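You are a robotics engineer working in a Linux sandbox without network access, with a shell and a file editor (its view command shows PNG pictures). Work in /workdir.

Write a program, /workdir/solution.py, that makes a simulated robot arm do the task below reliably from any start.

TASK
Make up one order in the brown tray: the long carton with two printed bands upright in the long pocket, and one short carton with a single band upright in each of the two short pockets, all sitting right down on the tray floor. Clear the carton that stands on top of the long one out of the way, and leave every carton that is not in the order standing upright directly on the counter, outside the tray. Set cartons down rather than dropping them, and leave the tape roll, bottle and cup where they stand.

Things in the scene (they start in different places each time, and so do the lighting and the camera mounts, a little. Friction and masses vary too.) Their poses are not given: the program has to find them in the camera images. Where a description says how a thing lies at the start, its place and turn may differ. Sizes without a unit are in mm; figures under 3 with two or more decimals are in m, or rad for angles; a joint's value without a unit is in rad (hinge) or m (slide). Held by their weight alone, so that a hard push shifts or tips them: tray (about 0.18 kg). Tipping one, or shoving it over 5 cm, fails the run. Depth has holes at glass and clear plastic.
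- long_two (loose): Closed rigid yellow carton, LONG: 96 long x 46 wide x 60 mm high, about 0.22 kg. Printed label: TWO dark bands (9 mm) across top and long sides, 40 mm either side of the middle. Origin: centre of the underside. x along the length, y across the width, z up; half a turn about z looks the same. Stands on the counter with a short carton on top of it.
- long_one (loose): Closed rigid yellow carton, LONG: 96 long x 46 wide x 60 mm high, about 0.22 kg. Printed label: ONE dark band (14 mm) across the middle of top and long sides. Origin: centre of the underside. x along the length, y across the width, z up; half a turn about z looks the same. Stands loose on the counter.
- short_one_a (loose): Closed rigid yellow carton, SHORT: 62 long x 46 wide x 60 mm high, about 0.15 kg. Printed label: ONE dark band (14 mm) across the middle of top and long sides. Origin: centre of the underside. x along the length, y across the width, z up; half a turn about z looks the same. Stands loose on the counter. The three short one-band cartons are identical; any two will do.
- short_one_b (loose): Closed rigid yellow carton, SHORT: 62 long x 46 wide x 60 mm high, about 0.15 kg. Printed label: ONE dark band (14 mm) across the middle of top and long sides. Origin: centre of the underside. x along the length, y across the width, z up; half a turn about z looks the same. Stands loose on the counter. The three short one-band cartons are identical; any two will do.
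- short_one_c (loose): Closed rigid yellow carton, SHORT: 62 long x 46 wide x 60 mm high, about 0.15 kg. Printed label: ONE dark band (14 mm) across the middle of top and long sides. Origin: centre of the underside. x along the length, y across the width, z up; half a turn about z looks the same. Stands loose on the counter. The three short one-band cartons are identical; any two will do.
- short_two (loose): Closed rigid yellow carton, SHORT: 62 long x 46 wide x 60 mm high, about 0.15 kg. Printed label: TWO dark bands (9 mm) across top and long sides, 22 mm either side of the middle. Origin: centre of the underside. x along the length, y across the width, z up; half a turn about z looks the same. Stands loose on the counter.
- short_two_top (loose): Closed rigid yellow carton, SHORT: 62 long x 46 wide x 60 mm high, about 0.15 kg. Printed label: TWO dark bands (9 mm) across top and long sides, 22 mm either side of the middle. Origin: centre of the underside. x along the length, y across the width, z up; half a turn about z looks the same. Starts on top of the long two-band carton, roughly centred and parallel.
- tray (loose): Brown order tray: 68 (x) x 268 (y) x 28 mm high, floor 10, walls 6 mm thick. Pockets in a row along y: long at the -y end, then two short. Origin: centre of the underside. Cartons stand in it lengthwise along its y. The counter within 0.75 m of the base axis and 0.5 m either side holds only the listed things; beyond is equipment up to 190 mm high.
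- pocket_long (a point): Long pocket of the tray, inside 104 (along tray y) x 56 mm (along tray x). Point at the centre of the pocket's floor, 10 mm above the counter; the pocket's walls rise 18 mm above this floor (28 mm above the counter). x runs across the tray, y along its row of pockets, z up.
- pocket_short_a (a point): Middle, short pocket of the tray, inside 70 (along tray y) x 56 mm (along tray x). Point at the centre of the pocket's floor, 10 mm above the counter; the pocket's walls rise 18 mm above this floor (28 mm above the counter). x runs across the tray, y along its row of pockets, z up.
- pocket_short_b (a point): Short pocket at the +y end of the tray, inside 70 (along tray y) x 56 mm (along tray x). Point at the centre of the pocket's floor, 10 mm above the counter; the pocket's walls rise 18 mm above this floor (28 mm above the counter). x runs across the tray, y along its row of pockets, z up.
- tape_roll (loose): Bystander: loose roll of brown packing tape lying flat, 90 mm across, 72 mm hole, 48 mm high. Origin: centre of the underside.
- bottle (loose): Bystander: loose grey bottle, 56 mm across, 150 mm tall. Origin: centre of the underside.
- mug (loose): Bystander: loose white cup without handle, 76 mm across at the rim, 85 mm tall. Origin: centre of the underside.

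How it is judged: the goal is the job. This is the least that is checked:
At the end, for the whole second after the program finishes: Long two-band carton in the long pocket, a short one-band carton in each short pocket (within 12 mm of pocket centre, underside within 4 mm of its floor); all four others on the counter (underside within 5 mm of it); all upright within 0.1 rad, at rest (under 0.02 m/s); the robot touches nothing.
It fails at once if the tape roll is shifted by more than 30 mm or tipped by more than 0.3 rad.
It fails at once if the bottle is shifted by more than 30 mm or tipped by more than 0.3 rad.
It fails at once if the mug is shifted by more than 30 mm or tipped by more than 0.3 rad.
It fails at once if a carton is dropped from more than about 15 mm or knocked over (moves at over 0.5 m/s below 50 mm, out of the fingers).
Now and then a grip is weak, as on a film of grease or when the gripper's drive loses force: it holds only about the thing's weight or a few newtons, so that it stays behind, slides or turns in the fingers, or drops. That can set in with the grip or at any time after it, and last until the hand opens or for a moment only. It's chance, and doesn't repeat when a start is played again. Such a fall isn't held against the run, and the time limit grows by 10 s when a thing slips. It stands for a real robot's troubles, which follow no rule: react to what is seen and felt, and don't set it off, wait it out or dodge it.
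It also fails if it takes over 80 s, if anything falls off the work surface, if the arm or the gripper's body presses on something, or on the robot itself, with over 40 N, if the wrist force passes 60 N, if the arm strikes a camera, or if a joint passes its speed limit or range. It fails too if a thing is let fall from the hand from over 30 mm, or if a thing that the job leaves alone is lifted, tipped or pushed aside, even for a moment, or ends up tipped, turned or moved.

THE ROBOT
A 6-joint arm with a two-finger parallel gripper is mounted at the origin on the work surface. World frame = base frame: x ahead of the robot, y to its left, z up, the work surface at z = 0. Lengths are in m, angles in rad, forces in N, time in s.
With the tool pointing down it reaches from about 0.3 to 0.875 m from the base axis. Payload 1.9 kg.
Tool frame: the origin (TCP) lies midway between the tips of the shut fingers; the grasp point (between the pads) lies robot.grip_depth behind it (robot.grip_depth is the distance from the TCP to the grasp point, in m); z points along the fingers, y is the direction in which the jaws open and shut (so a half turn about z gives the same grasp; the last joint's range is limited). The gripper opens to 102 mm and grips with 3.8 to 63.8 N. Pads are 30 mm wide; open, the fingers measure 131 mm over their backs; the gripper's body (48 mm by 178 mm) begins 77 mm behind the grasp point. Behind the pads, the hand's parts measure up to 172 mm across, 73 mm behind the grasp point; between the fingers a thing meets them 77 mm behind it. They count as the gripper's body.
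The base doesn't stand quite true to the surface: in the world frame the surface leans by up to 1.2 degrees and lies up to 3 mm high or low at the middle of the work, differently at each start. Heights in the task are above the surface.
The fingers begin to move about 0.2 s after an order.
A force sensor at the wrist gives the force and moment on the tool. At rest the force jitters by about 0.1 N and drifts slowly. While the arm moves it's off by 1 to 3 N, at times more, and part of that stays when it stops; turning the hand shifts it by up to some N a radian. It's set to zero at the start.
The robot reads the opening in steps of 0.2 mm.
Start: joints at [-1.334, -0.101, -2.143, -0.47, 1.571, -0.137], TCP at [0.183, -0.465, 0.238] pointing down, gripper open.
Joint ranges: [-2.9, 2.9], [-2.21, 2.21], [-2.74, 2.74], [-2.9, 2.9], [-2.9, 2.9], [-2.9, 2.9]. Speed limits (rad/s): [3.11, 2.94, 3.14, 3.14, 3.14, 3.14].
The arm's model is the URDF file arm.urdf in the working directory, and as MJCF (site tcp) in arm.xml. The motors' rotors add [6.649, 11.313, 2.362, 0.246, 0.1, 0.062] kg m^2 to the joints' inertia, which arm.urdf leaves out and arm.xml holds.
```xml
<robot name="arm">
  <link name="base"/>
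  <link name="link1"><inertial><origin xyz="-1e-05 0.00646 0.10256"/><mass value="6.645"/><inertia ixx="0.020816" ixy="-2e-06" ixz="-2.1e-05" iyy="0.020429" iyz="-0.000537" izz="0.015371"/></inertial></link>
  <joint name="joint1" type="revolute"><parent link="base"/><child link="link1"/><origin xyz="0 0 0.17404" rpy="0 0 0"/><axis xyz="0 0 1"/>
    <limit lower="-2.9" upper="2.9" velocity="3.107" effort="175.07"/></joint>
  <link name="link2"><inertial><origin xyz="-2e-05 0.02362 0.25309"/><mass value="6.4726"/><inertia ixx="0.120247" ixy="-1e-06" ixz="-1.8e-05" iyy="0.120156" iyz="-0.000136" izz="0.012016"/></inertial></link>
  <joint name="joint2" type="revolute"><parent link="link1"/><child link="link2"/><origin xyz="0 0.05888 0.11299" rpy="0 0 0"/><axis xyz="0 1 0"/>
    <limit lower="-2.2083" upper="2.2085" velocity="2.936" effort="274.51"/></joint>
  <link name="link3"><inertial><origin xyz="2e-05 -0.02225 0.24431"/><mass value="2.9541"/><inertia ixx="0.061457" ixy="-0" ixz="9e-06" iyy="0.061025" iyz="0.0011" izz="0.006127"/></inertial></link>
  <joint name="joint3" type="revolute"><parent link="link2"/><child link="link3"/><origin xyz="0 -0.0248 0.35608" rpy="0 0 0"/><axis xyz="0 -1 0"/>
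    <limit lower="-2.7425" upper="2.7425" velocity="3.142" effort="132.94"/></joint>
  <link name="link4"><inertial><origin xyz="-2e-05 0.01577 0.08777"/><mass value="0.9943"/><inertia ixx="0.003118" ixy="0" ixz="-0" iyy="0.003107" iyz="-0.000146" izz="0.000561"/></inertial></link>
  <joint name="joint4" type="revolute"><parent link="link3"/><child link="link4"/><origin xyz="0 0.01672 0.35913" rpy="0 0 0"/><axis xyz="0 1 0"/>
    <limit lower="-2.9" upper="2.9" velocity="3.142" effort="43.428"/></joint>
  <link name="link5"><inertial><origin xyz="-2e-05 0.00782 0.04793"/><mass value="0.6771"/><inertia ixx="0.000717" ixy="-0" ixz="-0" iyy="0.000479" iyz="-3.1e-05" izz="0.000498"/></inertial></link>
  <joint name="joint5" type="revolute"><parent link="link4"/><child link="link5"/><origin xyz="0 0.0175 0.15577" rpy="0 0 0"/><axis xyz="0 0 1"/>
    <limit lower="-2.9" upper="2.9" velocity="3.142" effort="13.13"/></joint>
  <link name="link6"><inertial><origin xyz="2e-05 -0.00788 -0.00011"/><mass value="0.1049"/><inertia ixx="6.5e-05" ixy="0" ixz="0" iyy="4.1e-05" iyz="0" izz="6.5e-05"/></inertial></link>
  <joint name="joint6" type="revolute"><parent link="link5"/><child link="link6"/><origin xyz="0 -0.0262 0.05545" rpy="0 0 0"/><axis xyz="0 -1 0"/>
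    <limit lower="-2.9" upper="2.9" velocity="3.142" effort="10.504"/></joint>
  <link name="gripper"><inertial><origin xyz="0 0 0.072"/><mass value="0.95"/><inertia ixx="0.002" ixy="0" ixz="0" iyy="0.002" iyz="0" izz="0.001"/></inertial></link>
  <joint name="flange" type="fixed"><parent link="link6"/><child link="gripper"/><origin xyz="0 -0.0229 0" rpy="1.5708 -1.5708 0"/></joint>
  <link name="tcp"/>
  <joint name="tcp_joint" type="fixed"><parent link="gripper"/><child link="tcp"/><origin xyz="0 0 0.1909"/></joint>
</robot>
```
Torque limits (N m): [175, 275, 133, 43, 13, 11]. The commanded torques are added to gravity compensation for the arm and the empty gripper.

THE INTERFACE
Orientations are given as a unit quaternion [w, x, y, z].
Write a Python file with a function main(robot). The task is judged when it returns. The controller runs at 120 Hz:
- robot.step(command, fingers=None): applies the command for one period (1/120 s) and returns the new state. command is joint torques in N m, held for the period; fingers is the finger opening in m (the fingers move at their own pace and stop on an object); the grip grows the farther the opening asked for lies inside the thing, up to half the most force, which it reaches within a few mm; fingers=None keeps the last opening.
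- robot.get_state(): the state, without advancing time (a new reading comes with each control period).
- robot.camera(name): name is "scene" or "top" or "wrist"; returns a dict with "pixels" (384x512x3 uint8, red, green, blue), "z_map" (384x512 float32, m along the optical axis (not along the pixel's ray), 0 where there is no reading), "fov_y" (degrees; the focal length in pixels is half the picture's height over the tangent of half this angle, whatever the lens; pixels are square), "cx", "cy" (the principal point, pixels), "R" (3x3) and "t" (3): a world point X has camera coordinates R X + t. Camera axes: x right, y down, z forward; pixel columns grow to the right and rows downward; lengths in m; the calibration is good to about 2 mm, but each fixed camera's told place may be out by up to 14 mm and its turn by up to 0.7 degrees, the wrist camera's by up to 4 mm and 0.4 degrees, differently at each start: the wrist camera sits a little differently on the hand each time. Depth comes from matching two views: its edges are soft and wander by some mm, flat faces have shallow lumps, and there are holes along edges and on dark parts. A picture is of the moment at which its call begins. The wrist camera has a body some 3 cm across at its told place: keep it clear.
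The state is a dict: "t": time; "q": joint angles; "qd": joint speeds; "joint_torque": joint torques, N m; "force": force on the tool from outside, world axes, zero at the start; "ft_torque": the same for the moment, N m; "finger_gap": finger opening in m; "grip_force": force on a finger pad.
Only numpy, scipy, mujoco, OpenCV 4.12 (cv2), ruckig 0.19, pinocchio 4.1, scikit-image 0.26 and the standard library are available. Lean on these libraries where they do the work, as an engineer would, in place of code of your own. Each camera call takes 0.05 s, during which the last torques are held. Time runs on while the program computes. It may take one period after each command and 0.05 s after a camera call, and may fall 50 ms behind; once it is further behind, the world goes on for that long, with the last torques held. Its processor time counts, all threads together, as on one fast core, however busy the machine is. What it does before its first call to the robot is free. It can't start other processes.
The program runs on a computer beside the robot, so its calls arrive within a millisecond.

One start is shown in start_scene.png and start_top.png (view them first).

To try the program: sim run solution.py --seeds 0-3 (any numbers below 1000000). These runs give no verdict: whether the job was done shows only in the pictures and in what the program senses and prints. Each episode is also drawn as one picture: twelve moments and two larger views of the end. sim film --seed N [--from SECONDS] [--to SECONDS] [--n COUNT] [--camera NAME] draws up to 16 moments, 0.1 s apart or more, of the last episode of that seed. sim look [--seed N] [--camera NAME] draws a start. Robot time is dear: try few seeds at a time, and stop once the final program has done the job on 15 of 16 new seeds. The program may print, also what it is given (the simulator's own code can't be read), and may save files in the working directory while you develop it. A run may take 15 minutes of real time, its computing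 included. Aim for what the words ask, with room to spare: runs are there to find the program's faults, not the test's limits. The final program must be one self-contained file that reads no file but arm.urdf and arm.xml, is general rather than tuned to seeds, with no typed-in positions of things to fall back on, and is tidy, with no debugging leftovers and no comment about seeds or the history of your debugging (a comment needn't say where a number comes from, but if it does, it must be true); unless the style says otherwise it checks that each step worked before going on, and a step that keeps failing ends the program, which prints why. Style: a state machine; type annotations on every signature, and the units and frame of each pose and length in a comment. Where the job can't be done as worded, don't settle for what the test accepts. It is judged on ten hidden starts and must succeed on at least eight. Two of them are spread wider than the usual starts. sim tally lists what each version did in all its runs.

View /workdir/start_scene.png

View /workdir/start_top.png

```bash
cd /workdir; ls -la; cat arm.xml; sim --help; nproc; python -V
```

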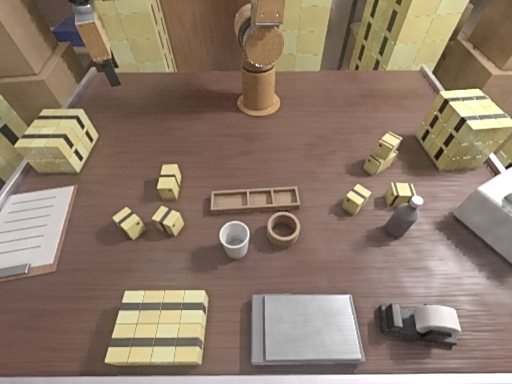

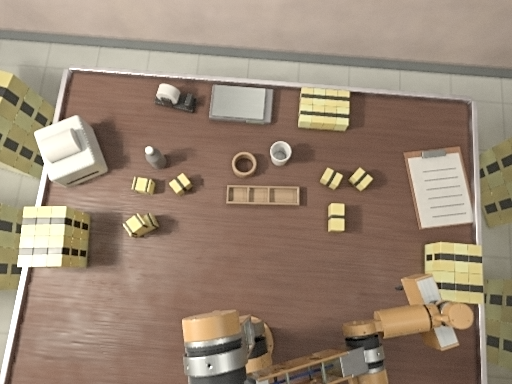

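```text
total 560
drwxr-xr-x  3 agent agent   4096 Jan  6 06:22 .
drwxr-xr-x 23 root  root    4096 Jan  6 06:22 ..
-rw-r--r--  1 agent agent   3054 Jan  1  1970 arm.urdf
-rw-r--r--  1 agent agent   2091 Jan  1  1970 arm.xml
drwxr-xr-x  2 agent agent   4096 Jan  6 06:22 pics
-rw-r--r--  1 agent agent 275829 Jan  1  1970 start_scene.png
-rw-r--r--  1 agent agent 271908 Jan  1  1970 start_top.png
<mujoco model="arm">
  <compiler angle="radian" eulerseq="XYZ"/>
  <worldbody>
    <body name="link1" pos="0 0 0.17404" euler="0 0 0">
      <joint name="joint1" axis="0 0 1" range="-2.9 2.9" armature="6.65"/>
      <inertial pos="-1e-05 0.00646 0.10256" mass="6.645" fullinertia="0.020816 0.020429 0.015371 -2e-06 -2.1e-05 -0.000537"/>
      <body name="link2" pos="0 0.05888 0.11299" euler="0 0 0">
        <joint name="joint2" axis="0 1 0" range="-2.2083 2.2085" armature="11.3"/>
        <inertial pos="-2e-05 0.02362 0.25309" mass="6.4726" fullinertia="0.120247 0.120156 0.012016 -1e-06 -1.8e-05 -0.000136"/>
        <body name="link3" pos="0 -0.0248 0.35608" euler="0 0 0">
          <joint name="joint3" axis="0 -1 0" range="-2.7425 2.7425" armature="2.36"/>
          <inertial pos="2e-05 -0.02225 0.24431" mass="2.9541" fullinertia="0.061457 0.061025 0.006127 -0 9e-06 0.0011"/>
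          <body name="link4" pos="0 0.01672 0.35913" euler="0 0 0">
            <joint name="joint4" axis="0 1 0" range="-2.9 2.9" armature="0.246"/>
            <inertial pos="-2e-05 0.01577 0.08777" mass="0.9943" fullinertia="0.003118 0.003107 0.000561 0 -0 -0.000146"/>
            <body name="link5" pos="0 0.0175 0.15577" euler="0 0 0">
              <joint name="joint5" axis="0 0 1" range="-2.9 2.9" armature="0.0996"/>
              <inertial pos="-2e-05 0.00782 0.04793" mass="0.6771" fullinertia="0.000717 0.000479 0.000498 -0 -0 -3.1e-05"/>
              <body name="link6" pos="0 -0.0262 0.05545" euler="0 0 0">
                <joint name="joint6" axis="0 -1 0" range="-2.9 2.9" armature="0.0619"/>
                <inertial pos="2e-05 -0.00788 -0.00011" mass="0.1049" fullinertia="6.5e-05 4.1e-05 6.5e-05 0 0 0"/>
                <body name="gripper" pos="0 -0.0229 0" euler="1.5708 -1.5708 0">
                  <inertial pos="0 0 0.072" mass="0.95" diaginertia="0.002 0.002 0.001"/>
                  <site name="tcp" pos="0 0 0.1909"/>
                </body>
              </body>
            </body>
          </body>
        </body>
      </body>
    </body>
  </worldbody>
</mujoco>usage: sim [-h] {run,look,film,tally} ...

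positional arguments:
  {run,look,film,tally}

options:
  -h, --help            show this help message and exit
4
Python 3.13.15
```

```bash
cd /workdir; for c in run look film tally; do sim $c --help; done; for s in 1 2 3 4 5 6; do sim look --seed $s --camera top; done; sim look --seed 1 --camera wrist; ls pics
```

```text
usage: sim run [-h] [--seeds SEEDS] [--film] program

positional arguments:
  program

options:
  -h, --help     show this help message and exit
  --seeds SEEDS
  --film
usage: sim look [-h] [--seed SEED] [--camera CAMERA]

options:
  -h, --help       show this help message and exit
  --seed SEED
  --camera CAMERA
usage: sim film [-h] [--seed SEED] [--from START] [--to STOP] [--n N]
                [--camera CAMERA]

options:
  -h, --help       show this help message and exit
  --seed SEED
  --from START
  --to STOP
  --n N
  --camera CAMERA
usage: sim tally [-h] [program]

positional arguments:
  program

options:
  -h, --help  show this help message and exit
picture: /workdir/pics/look_1.png
picture: /workdir/pics/look_2.png
picture: /workdir/pics/look_3.png
picture: /workdir/pics/look_4.png
picture: /workdir/pics/look_5.png
picture: /workdir/pics/look_6.png
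picture: /workdir/pics/look_7.png
look_1.png
look_2.png
look_3.png
look_4.png
look_5.png
look_6.png
look_7.png
```

```bash
cd /workdir; python -c "
import cv2,numpy as np
ims=[cv2.imread(f'pics/look_{i}.png') for i in range(1,8)]
print([i.shape for i in ims])
cv2.imwrite('pics/m.png',np.vstack([np.hstack(ims[:3]),np.hstack(ims[3:6])]))"
```

View /workdir/pics/m.png

View /workdir/pics/look_7.png

```text
[(384, 512, 3), (384, 512, 3), (384, 512, 3), (384, 512, 3), (384, 512, 3), (384, 512, 3), (384, 512, 3)]
```

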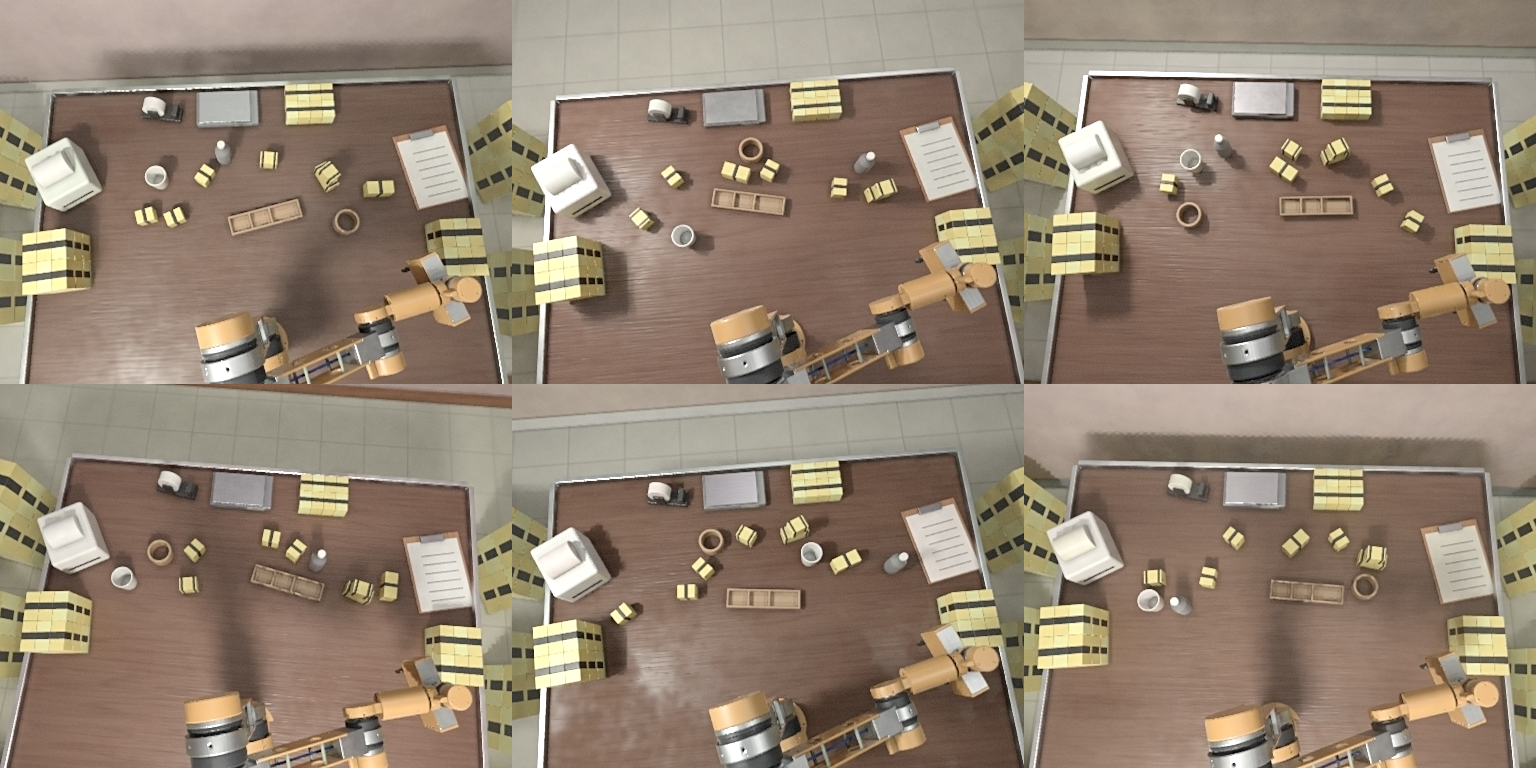

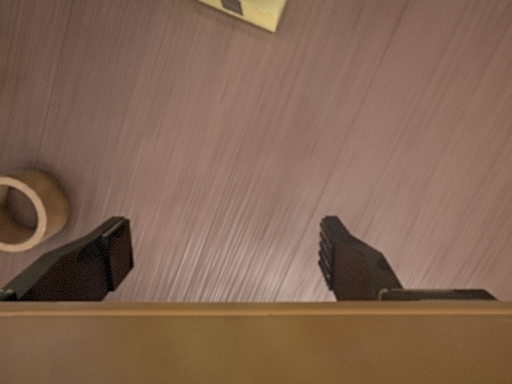

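```bash
mkdir -p /workdir/dev && cd /workdir; cat > dev/probe.py <<'E'
import numpy as np, mujoco, pickle, time, os
from ruckig import Ruckig, InputParameter, Trajectory
from scipy.spatial.transform import Rotation as Rot
m=mujoco.MjModel.from_xml_path('arm.xml'); m.opt.gravity[:]=0; d=mujoco.MjData(m)
def fk(q):
    d.qpos[:]=q; mujoco.mj_kinematics(m,d); mujoco.mj_comPos(m,d)
    return d.site_xpos[0].copy(), d.site_xmat[0].reshape(3,3).copy()
def ik(p,R,q):
    q=q.copy(); J=np.zeros((6,6))
    for _ in range(100):
        pp,RR=fk(q); e=np.r_[p-pp,Rot.from_matrix(R@RR.T).as_rotvec()]
        if np.abs(e).max()<1e-6:break
        mujoco.mj_jacSite(m,d,J[:3],J[3:],0); dq=np.linalg.solve(J,e); q+=dq*min(1,.3/np.abs(dq).max())
    return q
def down(yaw): 
    c,s=np.cos(yaw),np.sin(yaw); return np.array([[c,s,0],[s,-c,0],[0,0,-1.]])
def main(robot):
    s=robot.get_state(); print(s, robot.grip_depth, [a for a in dir(robot) if a[0]!='_'])
    p,R=fk(s['q']); print(p,R)
    out={'shots':[],'log':[]}
    def shot(n):
        c=robot.camera(n); c['q']=robot.get_state()['q']; c['name']=n; out['shots'].append(c); return c
    shot('top');shot('scene');c=shot('wrist')
    print('cam in tool',R.T@(-c['R'].T@c['t']-p),R.T@c['R'].T,[ (x['fov_y'],x['cx'],x['cy'],-x['R'].T@x['t']) for x in out['shots']])
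    I=np.zeros(6); M=np.zeros((6,6)); qc=np.array(s['q'])
    def step(q,v,a,f=None):
        s=robot.get_state(); e=q-s['q']; I[:]+=e/120
        d.qpos[:]=s['q']; d.qvel[:]=s['qd']; mujoco.mj_forward(m,d); mujoco.mj_fullM(m,M,d.qM) if hasattr(d,'qM') and False else None
        acc=a+900*e+55*(v-s['qd'])+4000*I; t=np.zeros(6); mujoco.mj_mulM(m,d,t,acc); t+=d.qfrc_bias
        s2=robot.step(t,f); out['log'].append((s['t'],q.copy(),v.copy(),a.copy(),s['q'],s['qd'],t,s2['force'],s2['finger_gap'],s2['joint_torque']))
    def move(q1,hold=40,f=None):
        i=InputParameter(6); i.current_position=qc; i.target_position=q1; i.max_velocity=[1.5]*6;i.max_acceleration=[4]*6;i.max_jerk=[25]*6
        tr=Trajectory(6); Ruckig(6).calculate(i,tr)
        for t in np.arange(0,tr.duration+hold/120,1/120):
            step(*map(np.array,tr.at_time(min(t,tr.duration))),f)
        qc[:]=q1
    yaw0=np.arctan2(R[1,0],R[0,0]); az0=np.arctan2(p[1],p[0]); print('yaw',yaw0,az0)
    move(ik(p+[0,0,.08],R,qc))
    for az,r,z in [(-.7,.5,.3),(-.35,.5,.3),(0,.5,.3),(.35,.5,.3),(.7,.5,.3),(.6,.5,.2),(0,.5,.2),(-.6,.5,.2)]:
        move(ik(np.array([r*np.cos(az),r*np.sin(az),z]),down(az+np.pi*round((yaw0-az0)/np.pi)),qc)); print(qc.round(2)); shot('wrist')
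    shot('top');shot('scene')
    move(qc+1e-4,120,0.0); shot('wrist'); move(qc+1e-4,120,0.07);shot('wrist')
    k=len([f for f in os.listdir('dev') if f.startswith('probe_')])
    pickle.dump(out,open(f'dev/probe_{k}.pkl','wb'))
E
sim run dev/probe.py --seeds 1; ls dev
```

```text
seed 1: ran (14.62 s, 0.1 s of it while the program computed)
  peaks (forces smoothed over 0.04 s; joint_speed as a share of its limit): {'wrist_N': 2.13, 'joint_speed': 0.41}
  printed:
    {'t': 0.0, 'q': array([-1.33400602, -0.10090113, -2.14341055, -0.46979916,  1.57079437,
           -0.13699908]), 'qd': array([-2.68764284e-04,  2.80203715e-04, -1.23574040e-03, -6.59751706e-05,
            1.54806826e-03,  1.19594863e-03]), 'joint_torque': array([  0.27143663, -15.55687869,  19.3156189 ,  -4.52570799,
             0.04623734,   0.0289121 ]), 'force': array([0., 0., 0.]), 'ft_torque': array([0.00477126, 0.00318066, 0.00179786]), 'grip_force': 0.0, 'finger_gap': 0.10197} 0.0115 ['MotionError', 'camera', 'get_state', 'grip_depth', 'step']
    [ 0.18246687 -0.46497294  0.23770176] [[ 3.65141933e-01 -9.30951754e-01 -4.47457058e-04]
     [-9.30949930e-01 -3.65142112e-01  1.86140471e-03]
     [-1.89626340e-03 -2.63116797e-04 -9.99998167e-01]]
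    cam in tool [ 0.06790416  0.01535214 -0.17023854] [[ 1.62787004e-04 -9.70713197e-01 -2.40241258e-01]
     [ 9.99999933e-01  2.36952990e-04 -2.79828711e-04]
     [ 3.28559307e-04 -2.40241196e-01  9.70713171e-01]] [(53.518091025877574, 257.7676235437759, 195.88132248969106, array([0.21868803, 0.00528711, 1.40701706])), (70.52603794209624, 258.6200319028594, 186.9089430503468, array([ 1.01747365, -0.00509176,  0.68853835])), (60.12199238560754, 257.7407014895996, 190.56873049682383, array([ 0.1930456 , -0.53411091,  0.40780718]))]
    yaw -1.1970103630737288 -1.1968373792569622
    [-0.84 -0.17 -2.02 -0.28  1.57 -0.14]
    [-0.49 -0.17 -2.02 -0.28  1.57 -0.14]
    [-0.14 -0.17 -2.02 -0.28  1.57 -0.14]
    [ 0.21 -0.17 -2.02 -0.28  1.57 -0.14]
    [ 0.56 -0.17 -2.02 -0.28  1.57 -0.14]
    [ 0.46 -0.03 -2.21 -0.6   1.57 -0.14]
    [-0.14 -0.03 -2.21 -0.6   1.57 -0.14]
    [-0.74 -0.03 -2.21 -0.6   1.57 -0.14]
seed 1 drawn, picture: /workdir/pics/film_1_1.png
1 run
probe.py
probe_0.pkl
```

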